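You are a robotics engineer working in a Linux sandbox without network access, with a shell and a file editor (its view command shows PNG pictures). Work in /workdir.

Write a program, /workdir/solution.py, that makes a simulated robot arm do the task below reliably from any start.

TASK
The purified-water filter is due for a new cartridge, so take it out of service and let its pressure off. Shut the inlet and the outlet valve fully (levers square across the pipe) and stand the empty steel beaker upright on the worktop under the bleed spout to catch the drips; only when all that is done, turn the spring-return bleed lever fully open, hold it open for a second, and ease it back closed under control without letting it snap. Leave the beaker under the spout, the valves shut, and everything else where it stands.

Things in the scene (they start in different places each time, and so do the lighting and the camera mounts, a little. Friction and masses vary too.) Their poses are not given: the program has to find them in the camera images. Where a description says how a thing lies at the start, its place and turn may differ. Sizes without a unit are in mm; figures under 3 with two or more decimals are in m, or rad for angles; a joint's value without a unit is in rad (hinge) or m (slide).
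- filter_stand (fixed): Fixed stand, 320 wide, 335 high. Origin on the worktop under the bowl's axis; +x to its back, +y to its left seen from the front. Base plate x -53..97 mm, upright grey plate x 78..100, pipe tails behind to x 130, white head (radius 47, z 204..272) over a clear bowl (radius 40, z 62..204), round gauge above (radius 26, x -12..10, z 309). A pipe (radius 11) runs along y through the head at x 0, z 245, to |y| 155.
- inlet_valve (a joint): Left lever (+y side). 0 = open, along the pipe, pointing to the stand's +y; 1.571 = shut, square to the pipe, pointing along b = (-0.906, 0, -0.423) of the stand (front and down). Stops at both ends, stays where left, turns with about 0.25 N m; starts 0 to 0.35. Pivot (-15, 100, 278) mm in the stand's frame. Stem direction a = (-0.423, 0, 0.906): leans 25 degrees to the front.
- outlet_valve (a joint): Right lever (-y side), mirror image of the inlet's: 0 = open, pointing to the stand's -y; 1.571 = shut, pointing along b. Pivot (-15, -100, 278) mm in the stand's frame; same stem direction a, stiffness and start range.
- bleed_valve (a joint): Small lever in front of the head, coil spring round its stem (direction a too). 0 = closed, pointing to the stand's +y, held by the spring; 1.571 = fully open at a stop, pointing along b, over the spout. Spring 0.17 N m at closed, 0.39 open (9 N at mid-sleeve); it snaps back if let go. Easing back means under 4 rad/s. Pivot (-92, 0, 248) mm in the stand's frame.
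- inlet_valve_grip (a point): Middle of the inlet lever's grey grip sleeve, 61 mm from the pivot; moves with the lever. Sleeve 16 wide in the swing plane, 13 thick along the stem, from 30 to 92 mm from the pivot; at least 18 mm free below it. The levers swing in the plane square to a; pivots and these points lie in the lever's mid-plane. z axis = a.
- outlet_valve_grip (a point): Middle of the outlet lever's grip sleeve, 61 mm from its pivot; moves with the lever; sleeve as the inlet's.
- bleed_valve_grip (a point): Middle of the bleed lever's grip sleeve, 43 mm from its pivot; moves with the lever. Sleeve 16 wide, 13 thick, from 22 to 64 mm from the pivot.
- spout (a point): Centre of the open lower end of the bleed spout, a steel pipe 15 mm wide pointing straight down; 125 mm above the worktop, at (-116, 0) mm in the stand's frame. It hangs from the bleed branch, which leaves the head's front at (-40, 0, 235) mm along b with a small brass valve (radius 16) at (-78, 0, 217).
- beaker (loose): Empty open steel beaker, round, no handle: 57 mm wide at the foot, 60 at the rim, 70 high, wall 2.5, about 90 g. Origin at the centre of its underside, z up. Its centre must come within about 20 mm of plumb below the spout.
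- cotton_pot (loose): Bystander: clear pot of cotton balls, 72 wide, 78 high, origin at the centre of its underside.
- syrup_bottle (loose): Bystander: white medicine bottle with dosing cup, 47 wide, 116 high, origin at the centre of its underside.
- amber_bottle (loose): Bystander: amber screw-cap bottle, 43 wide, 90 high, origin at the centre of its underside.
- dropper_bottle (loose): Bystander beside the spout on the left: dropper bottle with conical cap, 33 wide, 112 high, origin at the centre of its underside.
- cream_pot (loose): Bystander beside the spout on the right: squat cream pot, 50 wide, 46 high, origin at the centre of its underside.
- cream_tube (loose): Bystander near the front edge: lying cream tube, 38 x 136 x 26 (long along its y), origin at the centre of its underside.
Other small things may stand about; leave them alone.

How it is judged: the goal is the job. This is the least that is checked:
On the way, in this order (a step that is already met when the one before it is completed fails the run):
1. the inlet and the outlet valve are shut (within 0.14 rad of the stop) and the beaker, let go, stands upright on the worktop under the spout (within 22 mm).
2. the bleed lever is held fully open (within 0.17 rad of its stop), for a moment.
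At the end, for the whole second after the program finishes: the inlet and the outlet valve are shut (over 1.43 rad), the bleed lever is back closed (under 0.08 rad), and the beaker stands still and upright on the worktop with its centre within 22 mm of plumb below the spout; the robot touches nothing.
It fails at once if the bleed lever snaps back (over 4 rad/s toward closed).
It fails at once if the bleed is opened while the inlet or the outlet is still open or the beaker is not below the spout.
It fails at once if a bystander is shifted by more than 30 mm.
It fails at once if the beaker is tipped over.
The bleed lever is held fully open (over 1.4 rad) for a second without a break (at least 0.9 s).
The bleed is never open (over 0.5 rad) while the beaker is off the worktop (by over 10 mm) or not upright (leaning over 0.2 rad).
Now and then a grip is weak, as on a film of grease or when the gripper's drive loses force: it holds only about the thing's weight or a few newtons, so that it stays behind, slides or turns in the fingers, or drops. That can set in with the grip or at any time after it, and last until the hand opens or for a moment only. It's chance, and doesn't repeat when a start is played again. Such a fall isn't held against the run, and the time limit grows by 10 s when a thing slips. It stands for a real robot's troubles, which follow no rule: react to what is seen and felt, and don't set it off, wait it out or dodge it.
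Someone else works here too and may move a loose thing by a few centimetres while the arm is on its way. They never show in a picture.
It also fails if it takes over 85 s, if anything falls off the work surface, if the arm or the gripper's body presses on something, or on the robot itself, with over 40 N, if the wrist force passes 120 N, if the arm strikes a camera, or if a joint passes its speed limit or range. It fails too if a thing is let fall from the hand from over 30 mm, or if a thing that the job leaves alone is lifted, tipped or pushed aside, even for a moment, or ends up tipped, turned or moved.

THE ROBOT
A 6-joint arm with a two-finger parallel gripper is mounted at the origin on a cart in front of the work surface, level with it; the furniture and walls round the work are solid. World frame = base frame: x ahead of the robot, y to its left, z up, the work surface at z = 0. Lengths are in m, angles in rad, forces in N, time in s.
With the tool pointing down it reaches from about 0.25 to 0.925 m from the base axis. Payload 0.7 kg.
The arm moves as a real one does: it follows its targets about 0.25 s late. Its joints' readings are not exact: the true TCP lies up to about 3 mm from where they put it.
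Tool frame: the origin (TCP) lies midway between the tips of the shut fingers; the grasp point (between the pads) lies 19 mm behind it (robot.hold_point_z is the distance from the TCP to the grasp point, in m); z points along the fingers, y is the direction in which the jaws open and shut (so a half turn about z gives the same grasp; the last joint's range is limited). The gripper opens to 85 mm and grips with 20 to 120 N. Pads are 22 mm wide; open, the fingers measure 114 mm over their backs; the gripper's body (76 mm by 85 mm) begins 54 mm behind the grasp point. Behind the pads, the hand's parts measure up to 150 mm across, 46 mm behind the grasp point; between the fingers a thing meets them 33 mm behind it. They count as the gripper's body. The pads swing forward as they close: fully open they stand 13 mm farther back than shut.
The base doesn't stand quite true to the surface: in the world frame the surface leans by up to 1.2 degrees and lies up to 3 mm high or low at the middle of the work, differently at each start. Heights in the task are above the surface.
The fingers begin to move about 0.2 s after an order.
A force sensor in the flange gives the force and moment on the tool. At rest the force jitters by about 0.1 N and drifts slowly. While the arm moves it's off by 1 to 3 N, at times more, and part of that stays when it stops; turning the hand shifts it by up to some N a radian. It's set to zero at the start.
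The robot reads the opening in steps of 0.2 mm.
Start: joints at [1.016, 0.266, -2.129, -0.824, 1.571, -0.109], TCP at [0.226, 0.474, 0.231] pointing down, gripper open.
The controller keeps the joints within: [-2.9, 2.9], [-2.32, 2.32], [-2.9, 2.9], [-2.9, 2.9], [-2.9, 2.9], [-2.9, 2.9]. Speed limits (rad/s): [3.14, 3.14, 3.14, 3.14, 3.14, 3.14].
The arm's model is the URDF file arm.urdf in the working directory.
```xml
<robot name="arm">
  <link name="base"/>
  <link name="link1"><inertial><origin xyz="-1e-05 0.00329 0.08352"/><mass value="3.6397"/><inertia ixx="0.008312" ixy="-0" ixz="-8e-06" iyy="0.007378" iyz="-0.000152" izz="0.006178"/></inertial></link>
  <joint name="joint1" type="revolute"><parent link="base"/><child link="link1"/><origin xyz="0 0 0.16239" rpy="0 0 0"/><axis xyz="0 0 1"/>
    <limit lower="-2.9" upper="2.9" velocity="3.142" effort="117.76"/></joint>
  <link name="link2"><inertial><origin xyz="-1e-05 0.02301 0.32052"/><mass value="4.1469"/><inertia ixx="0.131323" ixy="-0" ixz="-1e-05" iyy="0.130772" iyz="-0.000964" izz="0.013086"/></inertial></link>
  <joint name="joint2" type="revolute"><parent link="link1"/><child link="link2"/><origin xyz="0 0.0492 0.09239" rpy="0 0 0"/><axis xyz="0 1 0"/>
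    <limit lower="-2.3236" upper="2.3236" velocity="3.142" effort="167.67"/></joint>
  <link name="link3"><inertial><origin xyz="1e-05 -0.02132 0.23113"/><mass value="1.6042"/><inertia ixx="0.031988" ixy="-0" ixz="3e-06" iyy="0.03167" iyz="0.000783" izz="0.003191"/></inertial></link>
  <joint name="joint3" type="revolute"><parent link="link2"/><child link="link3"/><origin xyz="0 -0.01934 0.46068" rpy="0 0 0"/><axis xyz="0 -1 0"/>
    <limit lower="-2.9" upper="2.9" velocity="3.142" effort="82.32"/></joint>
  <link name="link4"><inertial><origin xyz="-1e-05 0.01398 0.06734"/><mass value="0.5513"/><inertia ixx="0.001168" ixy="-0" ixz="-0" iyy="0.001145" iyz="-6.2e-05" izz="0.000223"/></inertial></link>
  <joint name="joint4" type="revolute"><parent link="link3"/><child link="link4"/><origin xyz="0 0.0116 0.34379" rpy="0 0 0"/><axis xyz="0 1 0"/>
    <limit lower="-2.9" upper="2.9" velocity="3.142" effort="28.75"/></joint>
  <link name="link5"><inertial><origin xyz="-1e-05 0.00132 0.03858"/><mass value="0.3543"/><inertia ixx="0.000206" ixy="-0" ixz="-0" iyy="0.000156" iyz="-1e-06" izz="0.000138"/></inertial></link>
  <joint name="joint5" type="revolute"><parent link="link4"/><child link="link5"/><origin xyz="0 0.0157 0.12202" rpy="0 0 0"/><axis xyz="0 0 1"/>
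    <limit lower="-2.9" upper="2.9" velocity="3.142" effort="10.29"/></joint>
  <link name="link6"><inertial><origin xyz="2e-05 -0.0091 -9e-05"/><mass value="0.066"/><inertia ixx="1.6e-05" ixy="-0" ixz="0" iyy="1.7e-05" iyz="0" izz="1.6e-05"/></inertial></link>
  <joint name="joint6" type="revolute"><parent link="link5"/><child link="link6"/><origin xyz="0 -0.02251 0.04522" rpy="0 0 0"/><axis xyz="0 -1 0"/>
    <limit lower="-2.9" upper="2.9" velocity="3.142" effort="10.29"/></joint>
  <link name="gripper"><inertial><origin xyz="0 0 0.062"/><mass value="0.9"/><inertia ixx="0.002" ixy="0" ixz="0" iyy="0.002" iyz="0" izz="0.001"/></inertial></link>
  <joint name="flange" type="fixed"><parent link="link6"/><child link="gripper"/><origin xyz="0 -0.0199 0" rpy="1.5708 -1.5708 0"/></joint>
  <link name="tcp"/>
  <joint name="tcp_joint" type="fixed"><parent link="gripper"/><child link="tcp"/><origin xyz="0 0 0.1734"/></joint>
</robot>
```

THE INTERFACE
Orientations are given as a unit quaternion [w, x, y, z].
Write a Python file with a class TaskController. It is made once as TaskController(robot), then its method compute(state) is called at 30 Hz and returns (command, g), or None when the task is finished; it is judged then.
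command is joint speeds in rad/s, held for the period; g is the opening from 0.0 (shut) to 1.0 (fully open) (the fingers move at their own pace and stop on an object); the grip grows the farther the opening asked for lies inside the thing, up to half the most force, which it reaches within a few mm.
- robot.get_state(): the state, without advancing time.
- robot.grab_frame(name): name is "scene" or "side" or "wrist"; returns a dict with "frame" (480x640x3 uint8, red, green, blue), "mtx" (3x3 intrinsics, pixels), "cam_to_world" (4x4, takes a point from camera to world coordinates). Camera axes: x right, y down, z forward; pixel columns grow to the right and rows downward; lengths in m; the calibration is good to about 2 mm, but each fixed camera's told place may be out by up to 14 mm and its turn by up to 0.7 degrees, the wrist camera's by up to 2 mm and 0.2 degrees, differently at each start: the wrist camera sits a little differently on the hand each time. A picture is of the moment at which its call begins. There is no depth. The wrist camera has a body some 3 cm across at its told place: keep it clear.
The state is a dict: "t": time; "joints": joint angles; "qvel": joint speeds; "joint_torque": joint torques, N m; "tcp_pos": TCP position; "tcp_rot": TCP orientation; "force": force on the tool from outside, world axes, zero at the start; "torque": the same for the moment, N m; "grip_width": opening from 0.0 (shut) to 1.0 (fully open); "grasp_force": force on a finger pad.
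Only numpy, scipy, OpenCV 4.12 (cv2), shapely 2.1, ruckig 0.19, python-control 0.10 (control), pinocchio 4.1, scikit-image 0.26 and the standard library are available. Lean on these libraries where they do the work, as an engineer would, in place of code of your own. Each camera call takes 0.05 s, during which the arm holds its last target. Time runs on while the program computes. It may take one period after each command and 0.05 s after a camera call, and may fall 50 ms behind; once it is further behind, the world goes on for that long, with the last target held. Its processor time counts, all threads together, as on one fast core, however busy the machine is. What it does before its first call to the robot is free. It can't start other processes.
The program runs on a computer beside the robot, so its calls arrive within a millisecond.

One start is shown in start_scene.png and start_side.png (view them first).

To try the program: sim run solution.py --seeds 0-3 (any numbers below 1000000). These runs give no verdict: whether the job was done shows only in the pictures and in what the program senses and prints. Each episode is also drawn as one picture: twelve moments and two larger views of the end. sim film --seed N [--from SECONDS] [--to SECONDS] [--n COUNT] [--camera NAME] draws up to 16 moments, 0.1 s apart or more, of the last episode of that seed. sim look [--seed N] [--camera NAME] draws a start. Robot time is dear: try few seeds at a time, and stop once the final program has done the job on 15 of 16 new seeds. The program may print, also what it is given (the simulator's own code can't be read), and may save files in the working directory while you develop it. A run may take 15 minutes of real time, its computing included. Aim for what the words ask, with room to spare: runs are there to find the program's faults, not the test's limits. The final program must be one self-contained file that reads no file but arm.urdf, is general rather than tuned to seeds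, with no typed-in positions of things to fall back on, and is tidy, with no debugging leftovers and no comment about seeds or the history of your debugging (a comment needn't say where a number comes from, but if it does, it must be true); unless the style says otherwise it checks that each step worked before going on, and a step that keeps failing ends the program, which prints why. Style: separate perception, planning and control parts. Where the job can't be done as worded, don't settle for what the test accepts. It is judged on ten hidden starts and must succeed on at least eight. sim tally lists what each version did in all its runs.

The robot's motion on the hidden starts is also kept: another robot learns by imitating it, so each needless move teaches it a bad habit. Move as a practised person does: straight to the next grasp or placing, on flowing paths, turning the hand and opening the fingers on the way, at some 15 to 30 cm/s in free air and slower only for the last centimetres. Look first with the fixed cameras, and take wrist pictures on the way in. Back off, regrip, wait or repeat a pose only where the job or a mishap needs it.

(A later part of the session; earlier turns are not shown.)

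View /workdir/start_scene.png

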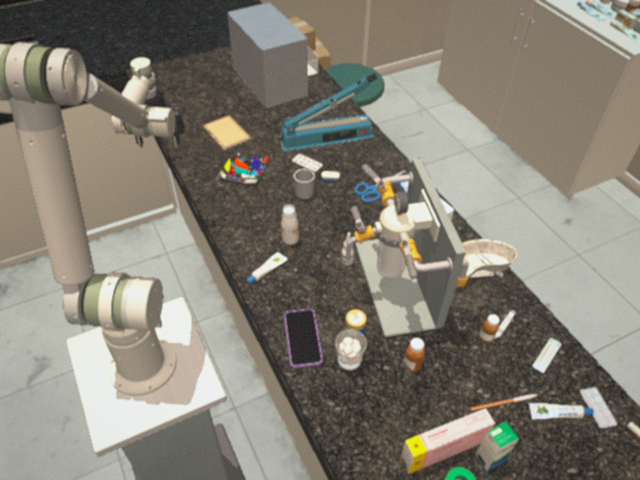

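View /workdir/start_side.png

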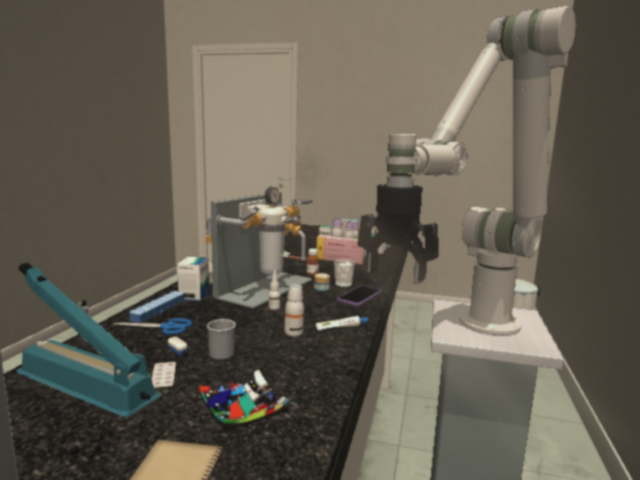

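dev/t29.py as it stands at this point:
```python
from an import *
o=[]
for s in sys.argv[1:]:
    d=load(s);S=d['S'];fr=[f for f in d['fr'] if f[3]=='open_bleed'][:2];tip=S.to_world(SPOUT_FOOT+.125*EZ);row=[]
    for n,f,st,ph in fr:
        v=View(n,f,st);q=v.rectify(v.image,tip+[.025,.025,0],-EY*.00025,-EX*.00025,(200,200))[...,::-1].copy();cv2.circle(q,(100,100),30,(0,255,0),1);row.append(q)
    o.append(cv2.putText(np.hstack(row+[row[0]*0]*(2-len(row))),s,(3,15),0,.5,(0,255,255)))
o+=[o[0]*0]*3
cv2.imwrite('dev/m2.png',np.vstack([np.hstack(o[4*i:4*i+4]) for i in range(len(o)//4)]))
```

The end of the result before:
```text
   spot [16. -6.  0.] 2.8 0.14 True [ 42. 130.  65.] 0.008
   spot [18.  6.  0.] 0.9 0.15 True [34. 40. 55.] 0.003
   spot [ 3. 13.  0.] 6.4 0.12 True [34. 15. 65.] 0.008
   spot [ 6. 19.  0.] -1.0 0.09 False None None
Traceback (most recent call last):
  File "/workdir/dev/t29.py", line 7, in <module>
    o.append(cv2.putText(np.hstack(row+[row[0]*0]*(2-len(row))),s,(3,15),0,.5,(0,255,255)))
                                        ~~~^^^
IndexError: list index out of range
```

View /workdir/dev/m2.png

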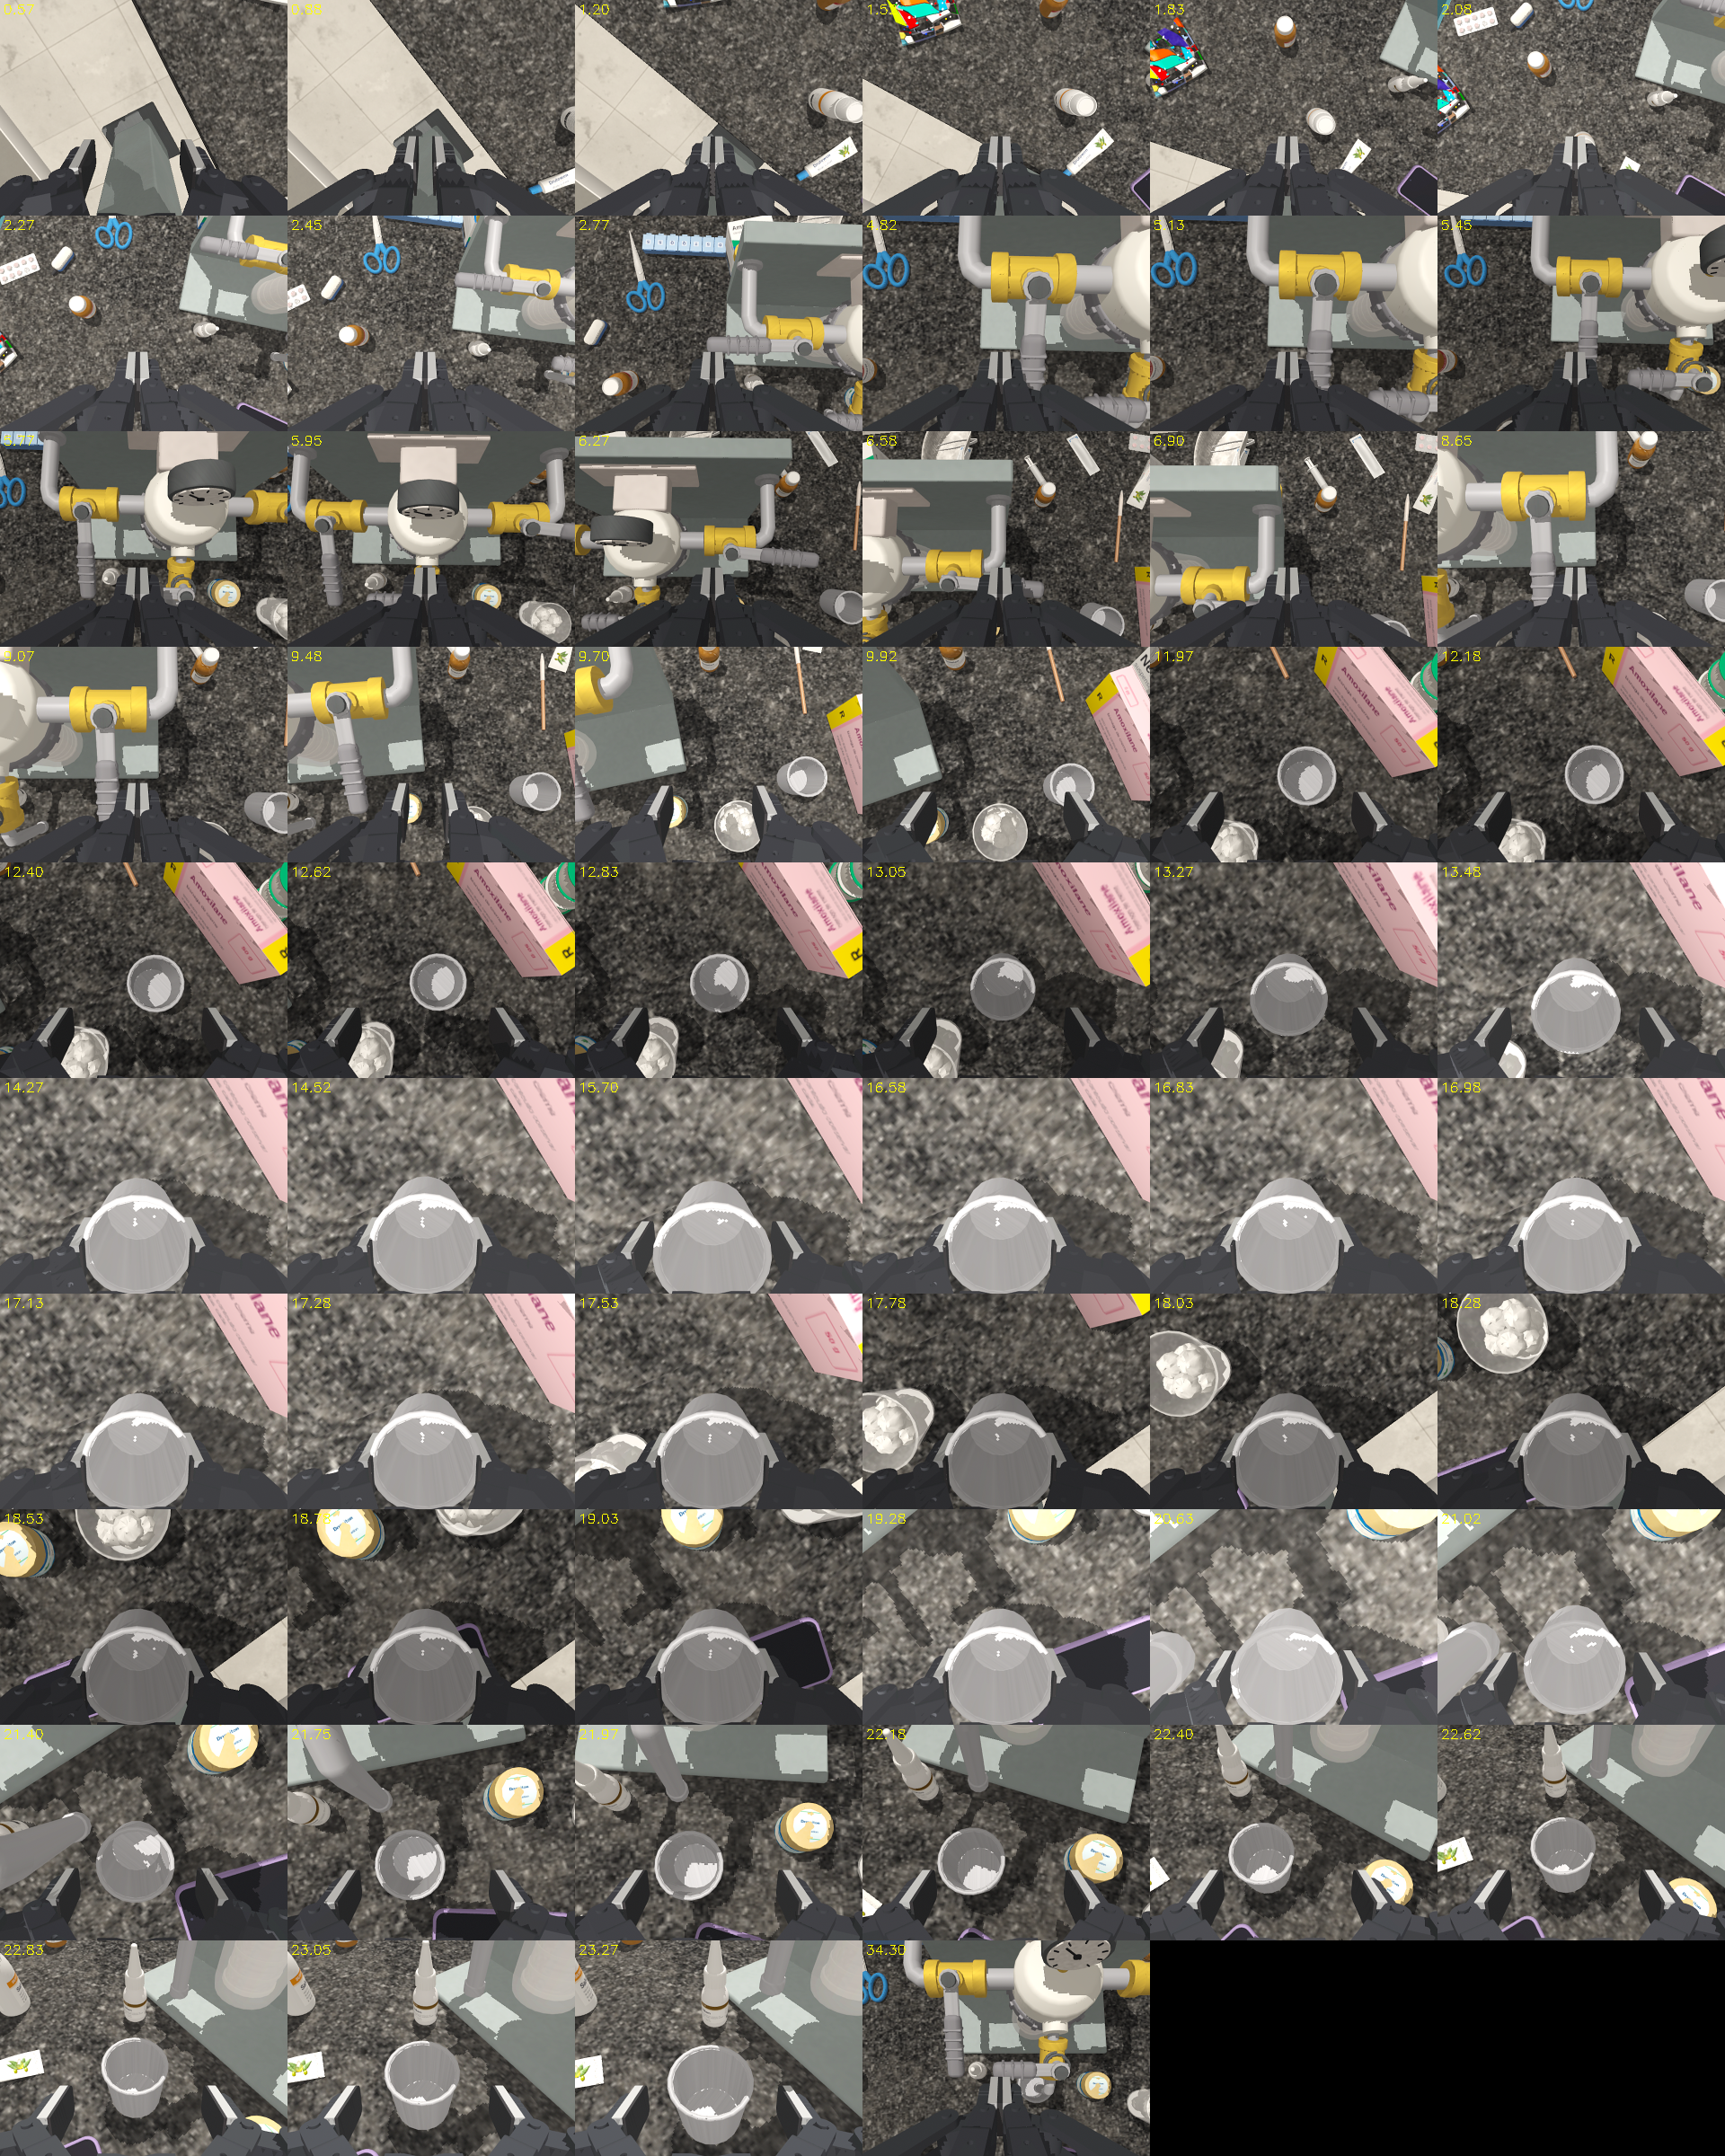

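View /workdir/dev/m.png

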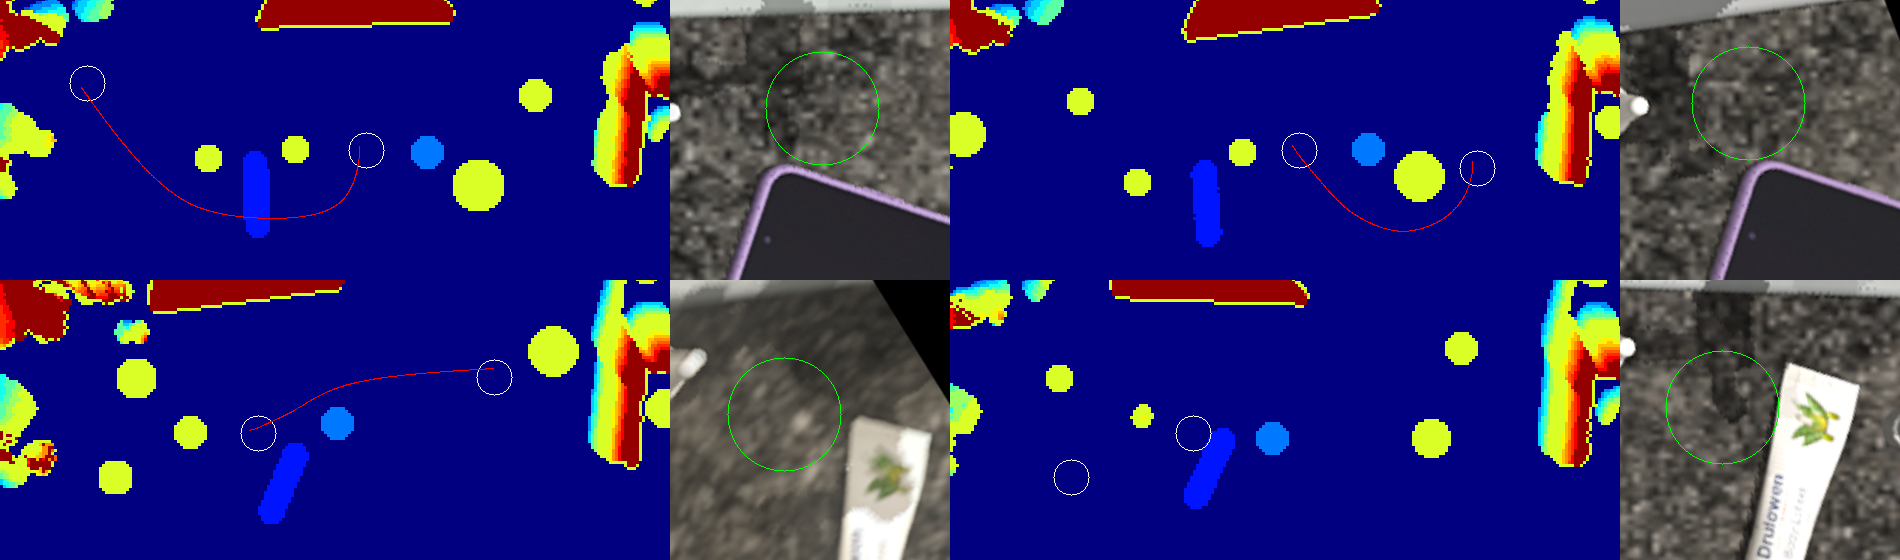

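```bash
cd /workdir/dev; python3 t29.py 100 201 202 1 4 7 11 13 3 0 2 5
```

View /workdir/dev/m2.png

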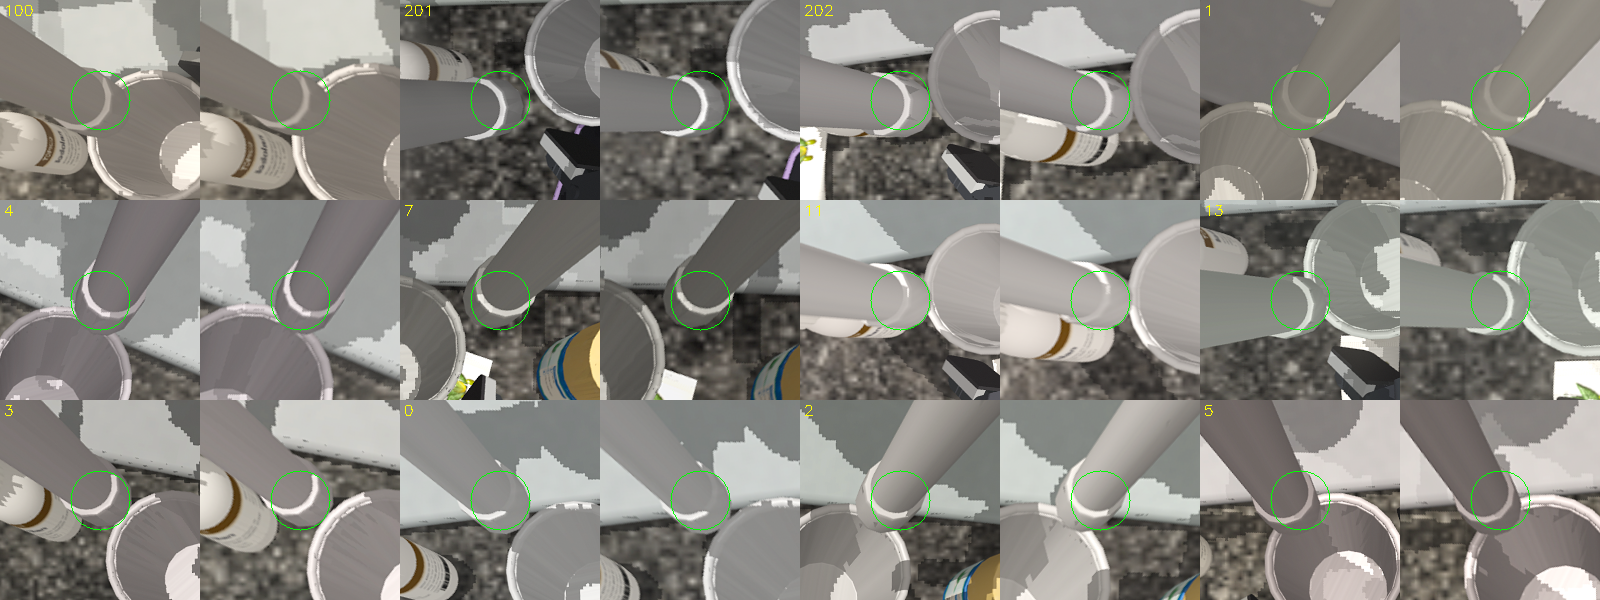

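```bash
cd /workdir; sim run solution.py --seeds 300-305
```

```text
seed 300: ran (24.64 s, 0.06 s of it while the program computed)
  peaks (forces smoothed over 0.04 s; joint_speed as a share of its limit): {'wrist_N': 29.61, 'joint_speed': 0.45}; upsets: ['beaker was moved 15 mm at 10.6 s']
  printed:
    Done at 23.3 s: valves shut, beaker under the spout, pressure let off.
seed 301: ran (27.11 s, 0.06 s of it while the program computed)
  peaks (forces smoothed over 0.04 s; joint_speed as a share of its limit): {'wrist_N': 25.86, 'joint_speed': 0.43}; upsets: ['beaker was moved 23 mm at 10.4 s']
  printed:
    The grip on the beaker is weak; putting it down to grip it anew.
    Done at 25.8 s: valves shut, beaker under the spout, pressure let off.
seed 302: ran (24.36 s, 0.06 s of it while the program computed)
  peaks (forces smoothed over 0.04 s; joint_speed as a share of its limit): {'wrist_N': 33.98, 'joint_speed': 0.48}; upsets: ['beaker was moved 35 mm at 9.8 s']
  printed:
    Done at 23.1 s: valves shut, beaker under the spout, pressure let off.
seed 303: ran (24.98 s, 0.05 s of it while the program computed)
  peaks (forces smoothed over 0.04 s; joint_speed as a share of its limit): {'wrist_N': 28.11, 'joint_speed': 0.49}
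  printed:
    Done at 23.7 s: valves shut, beaker under the spout, pressure let off.
seed 304: ran (28.57 s)
  peaks (forces smoothed over 0.04 s; joint_speed as a share of its limit): {'wrist_N': 31.06, 'joint_speed': 0.49}
  printed:
    The grip on the beaker is weak; putting it down to grip it anew.
    Done at 27.3 s: valves shut, beaker under the spout, pressure let off.
seed 305: ran (24.47 s)
  peaks (forces smoothed over 0.04 s; joint_speed as a share of its limit): {'wrist_N': 24.79, 'joint_speed': 0.49}; upsets: ['beaker was moved 32 mm at 9.9 s']
  printed:
    Done at 23.2 s: valves shut, beaker under the spout, pressure let off.
seed 300 drawn, picture: /workdir/pics/film_84_300.png
seed 301 drawn, picture: /workdir/pics/film_84_301.png
seed 302 drawn, picture: /workdir/pics/film_84_302.png
seed 303 drawn, picture: /workdir/pics/film_84_303.png
seed 304 drawn, picture: /workdir/pics/film_84_304.png
seed 305 drawn, picture: /workdir/pics/film_84_305.png
6 run
```

```bash
cd /workdir; sim run solution.py --seeds 306-310; sim tally | tail -1
```

```text
seed 306: ran (30.68 s)
  peaks (forces smoothed over 0.04 s; joint_speed as a share of its limit): {'wrist_N': 28.44, 'joint_speed': 0.48}; upsets: ['beaker was moved 31 mm at 10.4 s']
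  printed:
    The beaker has been moved; planning anew.
    The grip on the beaker is weak; putting it down to grip it anew.
    Done at 29.4 s: valves shut, beaker under the spout, pressure let off.
seed 307: ran (27.34 s, 0.06 s of it while the program computed)
  peaks (forces smoothed over 0.04 s; joint_speed as a share of its limit): {'wrist_N': 27.51, 'joint_speed': 0.49}
  printed:
    Done at 26.0 s: valves shut, beaker under the spout, pressure let off.
seed 308: ran (25.3 s)
  peaks (forces smoothed over 0.04 s; joint_speed as a share of its limit): {'wrist_N': 28.31, 'joint_speed': 0.47}; upsets: ['beaker was moved 21 mm at 10.5 s']
  printed:
    Done at 24.0 s: valves shut, beaker under the spout, pressure let off.
seed 309: ran (25.82 s, 0.06 s of it while the program computed)
  peaks (forces smoothed over 0.04 s; joint_speed as a share of its limit): {'wrist_N': 26.46, 'joint_speed': 0.49}
  printed:
    Done at 24.5 s: valves shut, beaker under the spout, pressure let off.
seed 310: ran (24.92 s)
  peaks (forces smoothed over 0.04 s; joint_speed as a share of its limit): {'wrist_N': 24.91, 'joint_speed': 0.48}
  printed:
    Done at 23.6 s: valves shut, beaker under the spout, pressure let off.
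seed 306 drawn, picture: /workdir/pics/film_89_306.png
seed 307 drawn, picture: /workdir/pics/film_89_307.png
seed 308 drawn, picture: /workdir/pics/film_89_308.png
seed 309 drawn, picture: /workdir/pics/film_89_309.png
seed 310 drawn, picture: /workdir/pics/film_89_310.png
5 run
version 17, solution.py as it stands: 11 runs, on seeds 300-310; peak wrist force 34 N, highest fall 0 mm, largest shift of a thing to be left alone 0 mm
```

```bash
cd /workdir; sim run solution.py --seeds 311-315; sim tally | tail -1; python3 - <<'E'
import cv2,glob,numpy as np
o=[]
for s in range(300,316):
    im=cv2.imread(sorted(glob.glob(f'pics/film_*_{s}.png'))[-1])[675:]
    t=np.hstack([cv2.resize(im[:,:600],(360,270),interpolation=cv2.INTER_AREA),cv2.resize(im[130:400,740:1040],(300,270))]);o.append(cv2.putText(t,str(s),(5,262),0,.8,(0,255,255),2))
o+=[o[0]*0]*2
cv2.imwrite('dev/m.png',np.vstack([np.hstack(o[3*i:3*i+3]) for i in range(6)]))
E
```

View /workdir/dev/m.png

```text
seed 311: ran (25.37 s)
  peaks (forces smoothed over 0.04 s; joint_speed as a share of its limit): {'wrist_N': 31.28, 'joint_speed': 0.49}
  printed:
    Done at 24.1 s: valves shut, beaker under the spout, pressure let off.
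seed 312: ran (25.58 s)
  peaks (forces smoothed over 0.04 s; joint_speed as a share of its limit): {'wrist_N': 27.49, 'joint_speed': 0.49}; upsets: ['beaker was moved 31 mm at 10.7 s']
  printed:
    Done at 24.3 s: valves shut, beaker under the spout, pressure let off.
seed 313: ran (24.8 s)
  peaks (forces smoothed over 0.04 s; joint_speed as a share of its limit): {'wrist_N': 31.98, 'joint_speed': 0.5}; upsets: ['beaker was moved 16 mm at 9.3 s']
  printed:
    Done at 23.5 s: valves shut, beaker under the spout, pressure let off.
seed 314: ran (26.57 s)
  peaks (forces smoothed over 0.04 s; joint_speed as a share of its limit): {'wrist_N': 25.83, 'joint_speed': 0.49}; upsets: ['beaker was moved 18 mm at 10.1 s']
  printed:
    The beaker has been moved; planning anew.
    Done at 25.3 s: valves shut, beaker under the spout, pressure let off.
seed 315: ran (27.05 s)
  peaks (forces smoothed over 0.04 s; joint_speed as a share of its limit): {'wrist_N': 30.63, 'joint_speed': 0.48}
  printed:
    The grip on the beaker is weak; putting it down to grip it anew.
    Done at 25.8 s: valves shut, beaker under the spout, pressure let off.
seed 311 drawn, picture: /workdir/pics/film_94_311.png
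seed 312 drawn, picture: /workdir/pics/film_94_312.png
seed 313 drawn, picture: /workdir/pics/film_94_313.png
seed 314 drawn, picture: /workdir/pics/film_94_314.png
seed 315 drawn, picture: /workdir/pics/film_94_315.png
5 run
version 17, solution.py as it stands: 16 runs, on seeds 300-315; peak wrist force 34 N, highest fall 0 mm, largest shift of a thing to be left alone 0 mm
```

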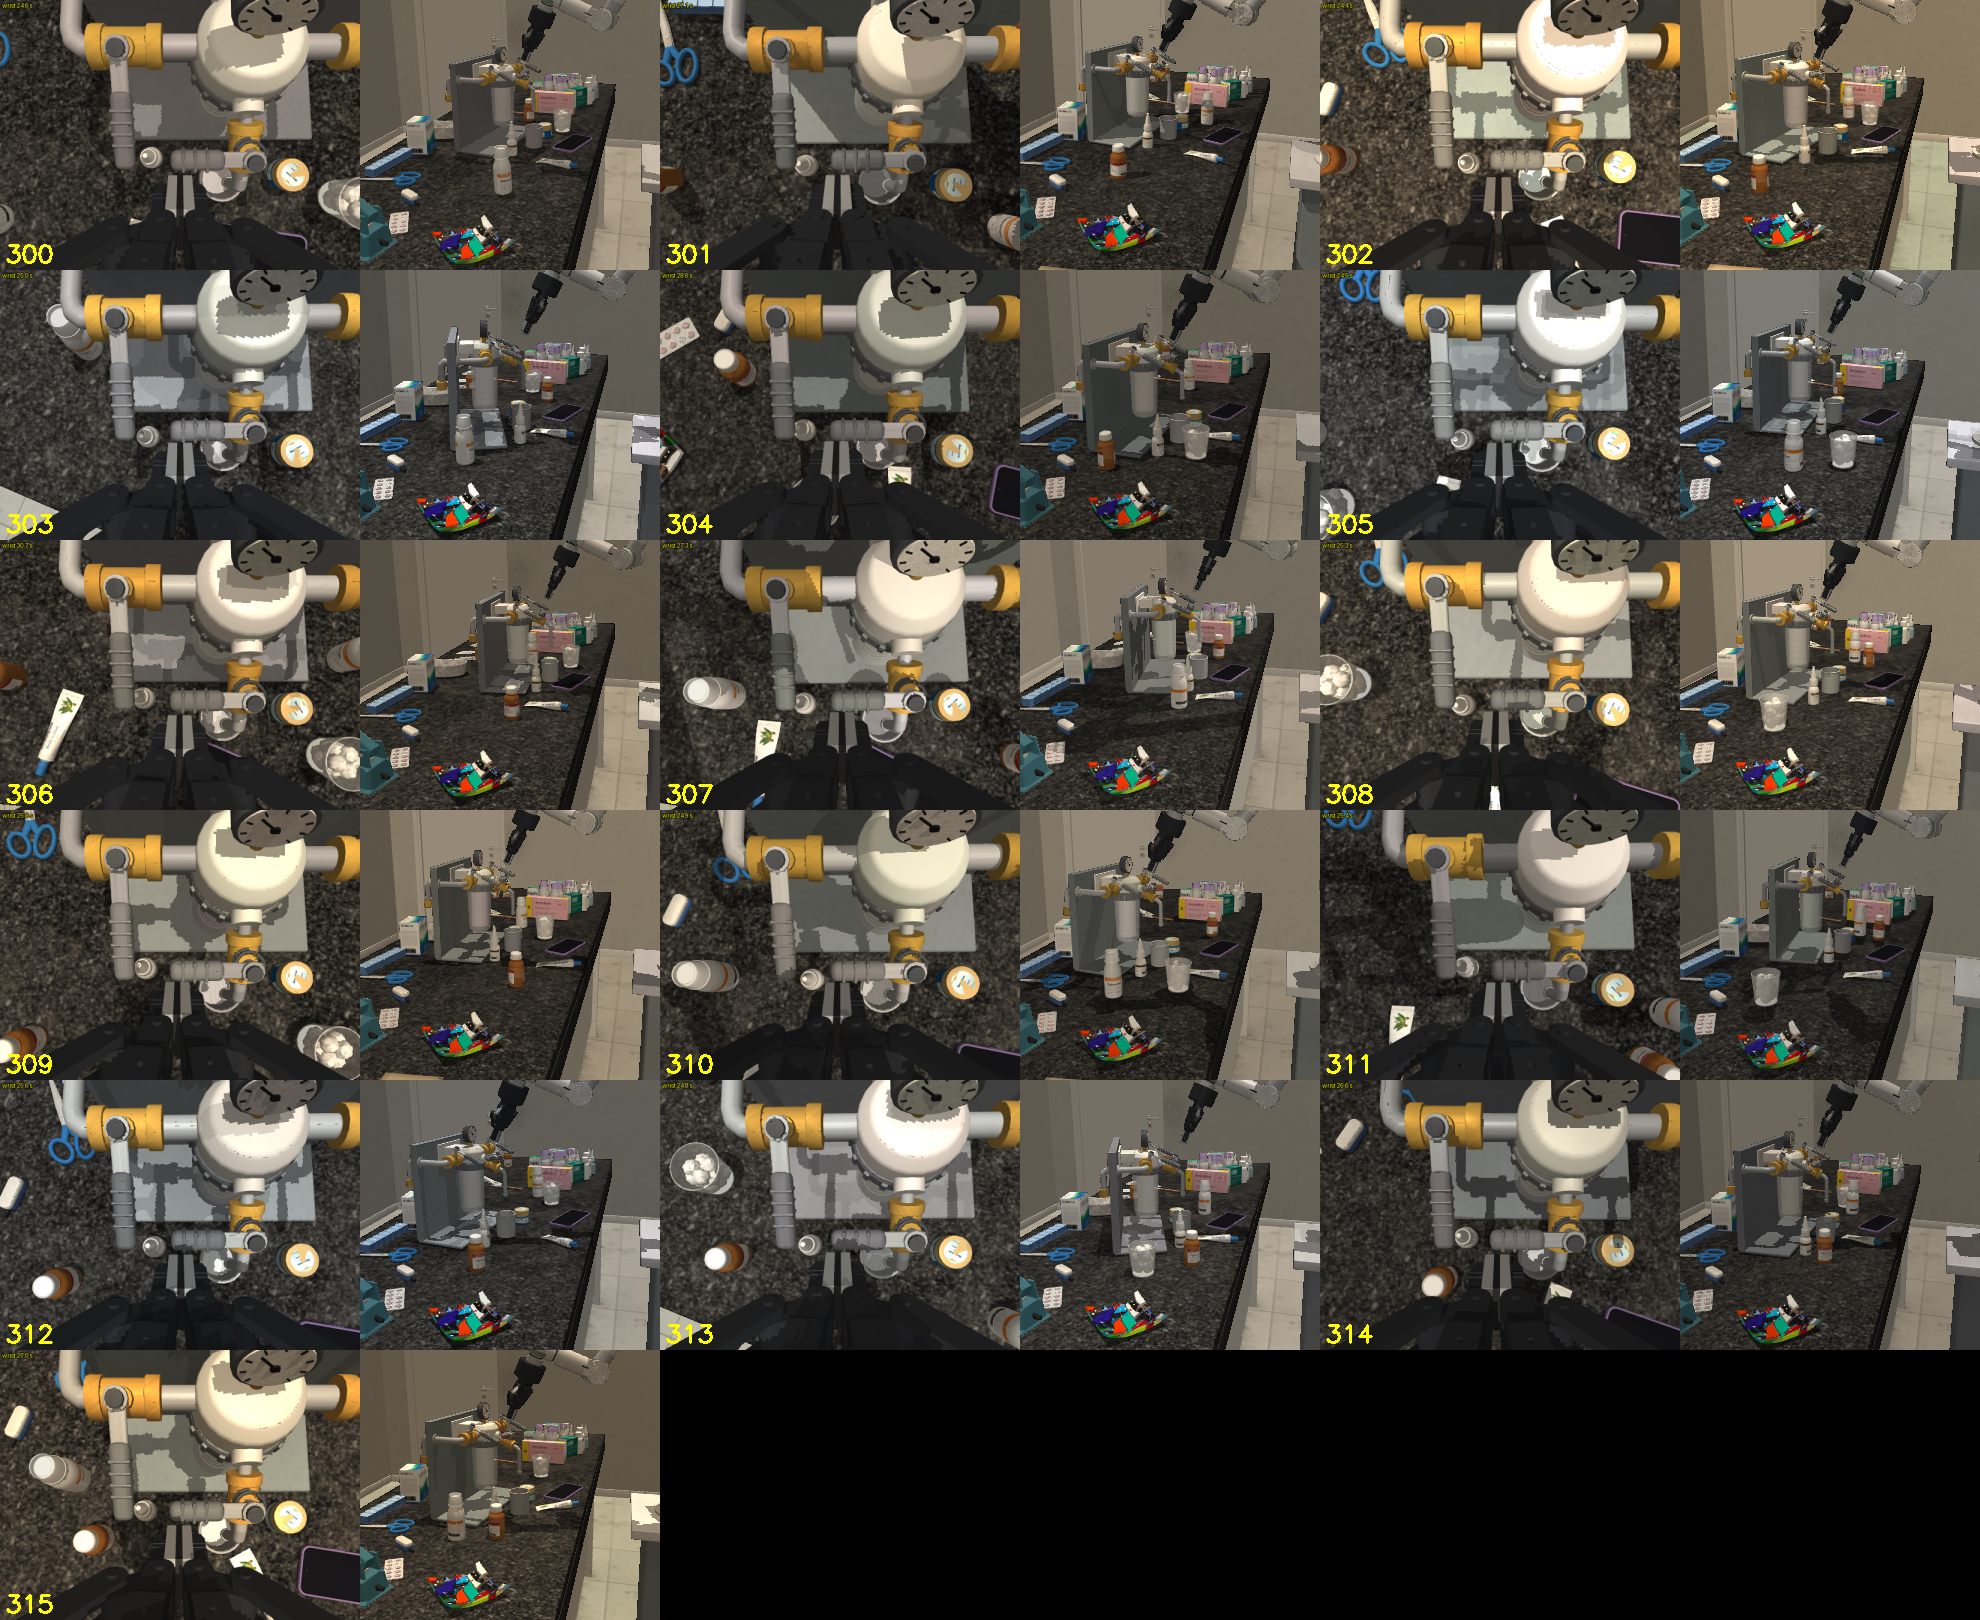

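```bash
cd /workdir; for s in $(seq 300 315); do sim film --seed $s --from 8.4 --to 8.9 --n 2 --camera wrist; done > dev/f.log; python3 - <<'E'
import cv2,numpy as np
o=[]
for s,l in zip(range(300,316),[l for l in open('dev/f.log') if 'picture' in l]):
    im=cv2.imread(l.split()[-1]);o.append(cv2.putText(cv2.resize(im,(480,int(480*im.shape[0]/im.shape[1]))),str(s),(5,60),0,.7,(0,255,255),2))
cv2.imwrite('dev/m.png',np.vstack([np.hstack(o[4*i:4*i+4]) for i in range(4)]))
E
sim film --seed 311 --from 19.6 --to 23.35 --n 16 --camera wrist; sim tally; grep -n "#" solution.py | grep -v "====" | cut -c1-150; grep -n "open(\|seed\|pickle" solution.py
```

View /workdir/dev/m.png

```text
picture: /workdir/pics/part_19_311.png
versions 1-5: 43 runs
version 6, dev/trial.py: 5 runs, on seeds 0,4-7; peak wrist force 42 N, highest fall 0 mm, largest shift of a thing to be left alone 0 mm
version 7, dev/trial.py: 4 runs, on seeds 6,11,13,25; peak wrist force 46 N, highest fall 0 mm, largest shift of a thing to be left alone 0 mm
version 8, dev/trial.py: 4 runs, on seeds 4,6-7,11; peak wrist force 34 N, highest fall 0 mm, largest shift of a thing to be left alone 2 mm
version 9, dev/trial.py: 4 runs, on seeds 1,3,13,25; peak wrist force 29 N, highest fall 0 mm, largest shift of a thing to be left alone 0 mm
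version 10, dev/trial.py: 2 runs, on seeds 1,25; peak wrist force 33 N, highest fall 4 mm, largest shift of a thing to be left alone 0 mm
version 11, dev/trial.py: 2 runs, on seeds 6,25; peak wrist force 28 N, highest fall 5 mm, largest shift of a thing to be left alone 0 mm
version 12, solution.py: 4 runs, on seeds 100-103; peak wrist force 33 N, highest fall 0 mm, largest shift of a thing to be left alone 0 mm
version 13, dev/trial.py: 2 runs, on seeds 100,102; peak wrist force 33 N, highest fall 12 mm, largest shift of a thing to be left alone 34 mm
version 14, dev/trial.py: 2 runs, on seeds 100,102; peak wrist force 33 N, highest fall 0 mm, largest shift of a thing to be left alone 0 mm
version 15, solution.py: 4 runs, on seeds 200-203; peak wrist force 35 N, highest fall 0 mm, largest shift of a thing to be left alone 0 mm
version 16, dev/trial.py: 2 runs, on seeds 201-202; peak wrist force 30 N, highest fall 0 mm, largest shift of a thing to be left alone 0 mm
version 17, solution.py as it stands: 16 runs, on seeds 300-315; peak wrist force 34 N, highest fall 0 mm, largest shift of a thing to be left alone 0 mm
34:# Geometry
39:# The stand, in its own frame.
46:CAP_RADIUS, CAP_HEIGHT = 0.0065, 0.006      # dark cap on each pivot, as seen in wrist pictures
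47:BARREL_SIZE = (0.036, 0.0635)               # outline of the inlet's and outlet's brass, likewise
54:    side: int           # at angle 0 it points along side * y
69:STAND_BOXES = np.array([[[-0.053, -0.16, 0.0], [0.097, 0.16, 0.012]],       # base plate
70:                        [[0.078, -0.16, 0.0], [0.130, 0.16, 0.320]],        # upright plate
71:                        [[0.0, -0.06, 0.205], [0.078, 0.06, 0.285]]])       # bracket
72:BLEED_CAPSULES = [                                                          # (start, end, radius)
73:    ((-0.040, 0, 0.235), (-0.092, 0, 0.211), 0.017),                        # branch
75:    ((-0.116, 0, 0.200), (-0.116, 0, 0.130), 0.008),                        # spout
77:    (BLEED.pivot, BLEED.pivot + (BLEED.length - 0.007) * EY, 0.009)]        # lever, closed
78:STAND_CAPSULES = BLEED_CAPSULES + [                                         # inlet and outlet shut
79:    ((0, 0, 0.092), (0, 0, 0.245), 0.050),                                  # bowl and head
80:    ((-0.006, 0, 0.309), (0.004, 0, 0.309), 0.027),                         # gauge
81:    ((0, -0.14, 0.245), (0, 0.14, 0.245), 0.018),                           # pipe and valves
86:PLUMB_TOLERANCE = 0.020                         # of the beaker's centre below the spout
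87:LIP_HEIGHT, LIP_HALF_WIDTH = 0.0685, 0.0017     # its rolled rim, as seen in wrist pictures
93:FINGERTIP_CORNER, FINGERTIP_ROUNDING = (0.008, 0.010), 0.003     # of the shut fingertips, along tool x and y
221:# Perception
224:# Grid over the part of the world that the arm can work in; rows run along y, columns along x.
255:        self.blur = 0.0007 + 0.008 * speed      # how far things may seem out of place
338:    SPREAD = np.array([0.015, 0.015, 0.004, 0.008, 0.008, 0.06])    # of the first guess
359:        self.sightings = []     # (mark, camera position, ray, uncertainty)
360:        self.edges = np.zeros((0, 4))       # points seen on the plate's edge, and their uncertainties
361:        self.unread = []        # views in which the edge is sought once the stand's heading is known
478:    close = view.camera.origin[2] - near[2] < 0.27      # then the rim's size changes quickly with its height
586:    for turn in np.linspace(0.6, np.pi - 0.6, 15):    # standing things stretch along the line of sight
604:    room: float = np.inf        # between its foot and the nearest thing
605:    away: np.ndarray = None     # direction away from that thing
660:        self.seen_close = np.zeros(GRID_X.shape, bool)      # only close views tell flat, dark things from it
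777:        # Slivers narrower than any bottle are gaps between the views, and carving shaves narrow tops.
784:# Planning
787:POSE_SCALE = np.array([1.0, 1.0, 1.0, 0.15, 0.15])      # turns count as travel at this radius
792:PUSH_DEPTH = 0.010          # of the fingertips below a lever's mid-plane
793:BEHIND = -0.2               # lever angle at which the fingertips come down
794:OVERTRAVEL = 0.009          # how far below its expected height the worktop is felt for
795:OVERSWING = 0.020           # the same for a lever's stop; the arm gives way under the push
796:LEAD = 0.014                # spacing of the fixed nodes at the ends of a route
798:LEAD_IN = (0.072, 0.050, 0.030, 0.014, 0.0)     # straight way in to the beaker, with it in view
936:    LAYERS, RANGE = 80, 11      # distances are exact up to RANGE cells
946:        below = deque(maxlen=self.RANGE)    # squared level distances in this layer and those under it
989:    final: bool         # the goal is under the spout
995:    FLAT_THINGS = 0.008         # the survey does not show things lower than this
1112:        # Low and close in, the wrist cannot point straight away from the base.
1212:# Control
1217:LAG = 0.25              # the arm follows its targets this late
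1218:THINKING_TIME = 0.018   # processor time per period for background work
1401:# The job
1408:    FIRM_GRIP = 15.0    # least force on a pad, N
1414:        self.way_on = None          # the chore that plans the move after the beaker is let go
1416:        self.lifted_out = False     # a hemmed-in beaker is first moved to a clear spot, once
1417:        self.views = []             # of the worktop, taken with an empty hand
1451:    # Levers
1511:                            self.beaker, checked = place, True      # the nearest view is the most exact
1543:    # Beaker
1555:        # Things and hand are drawn a little too large; that reserve is given up only if nothing else works.
1685:                if touch.felt(control.force, lowering) or servo.overtime > LAG:     # a weak grip just slides
```

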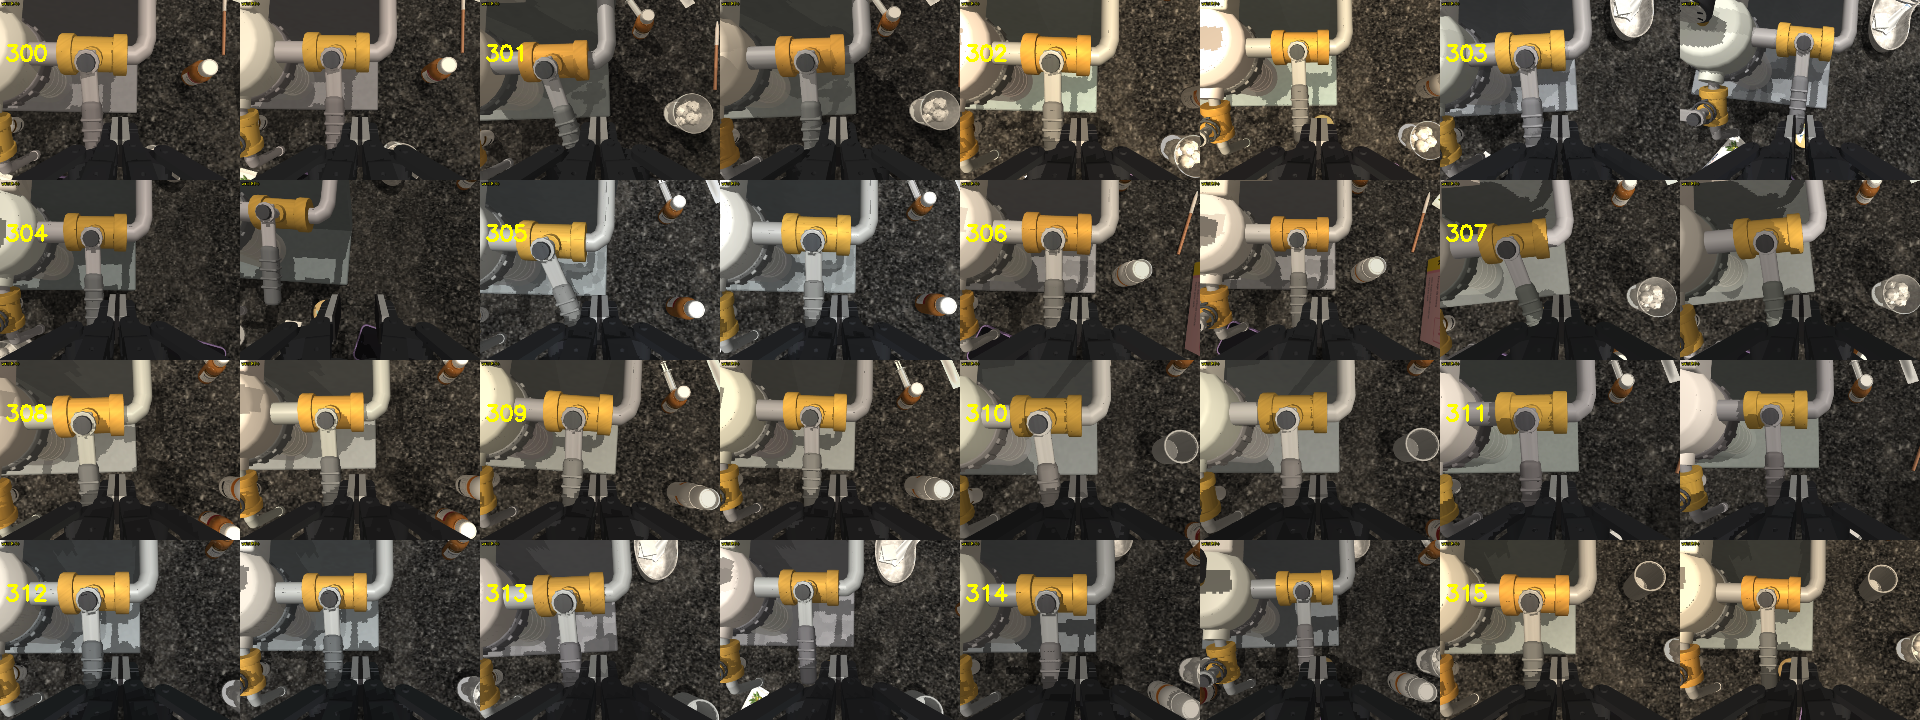

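View /workdir/pics/part_19_311.png

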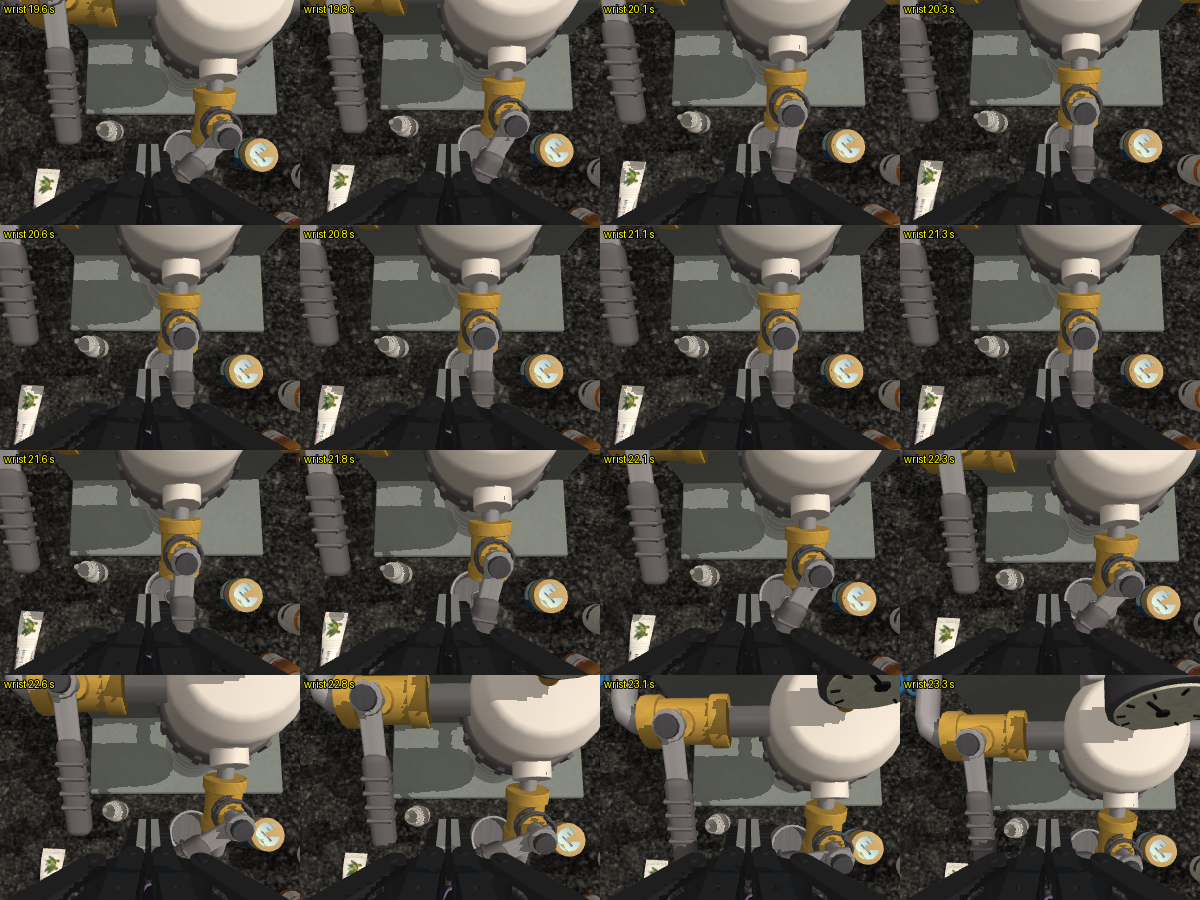

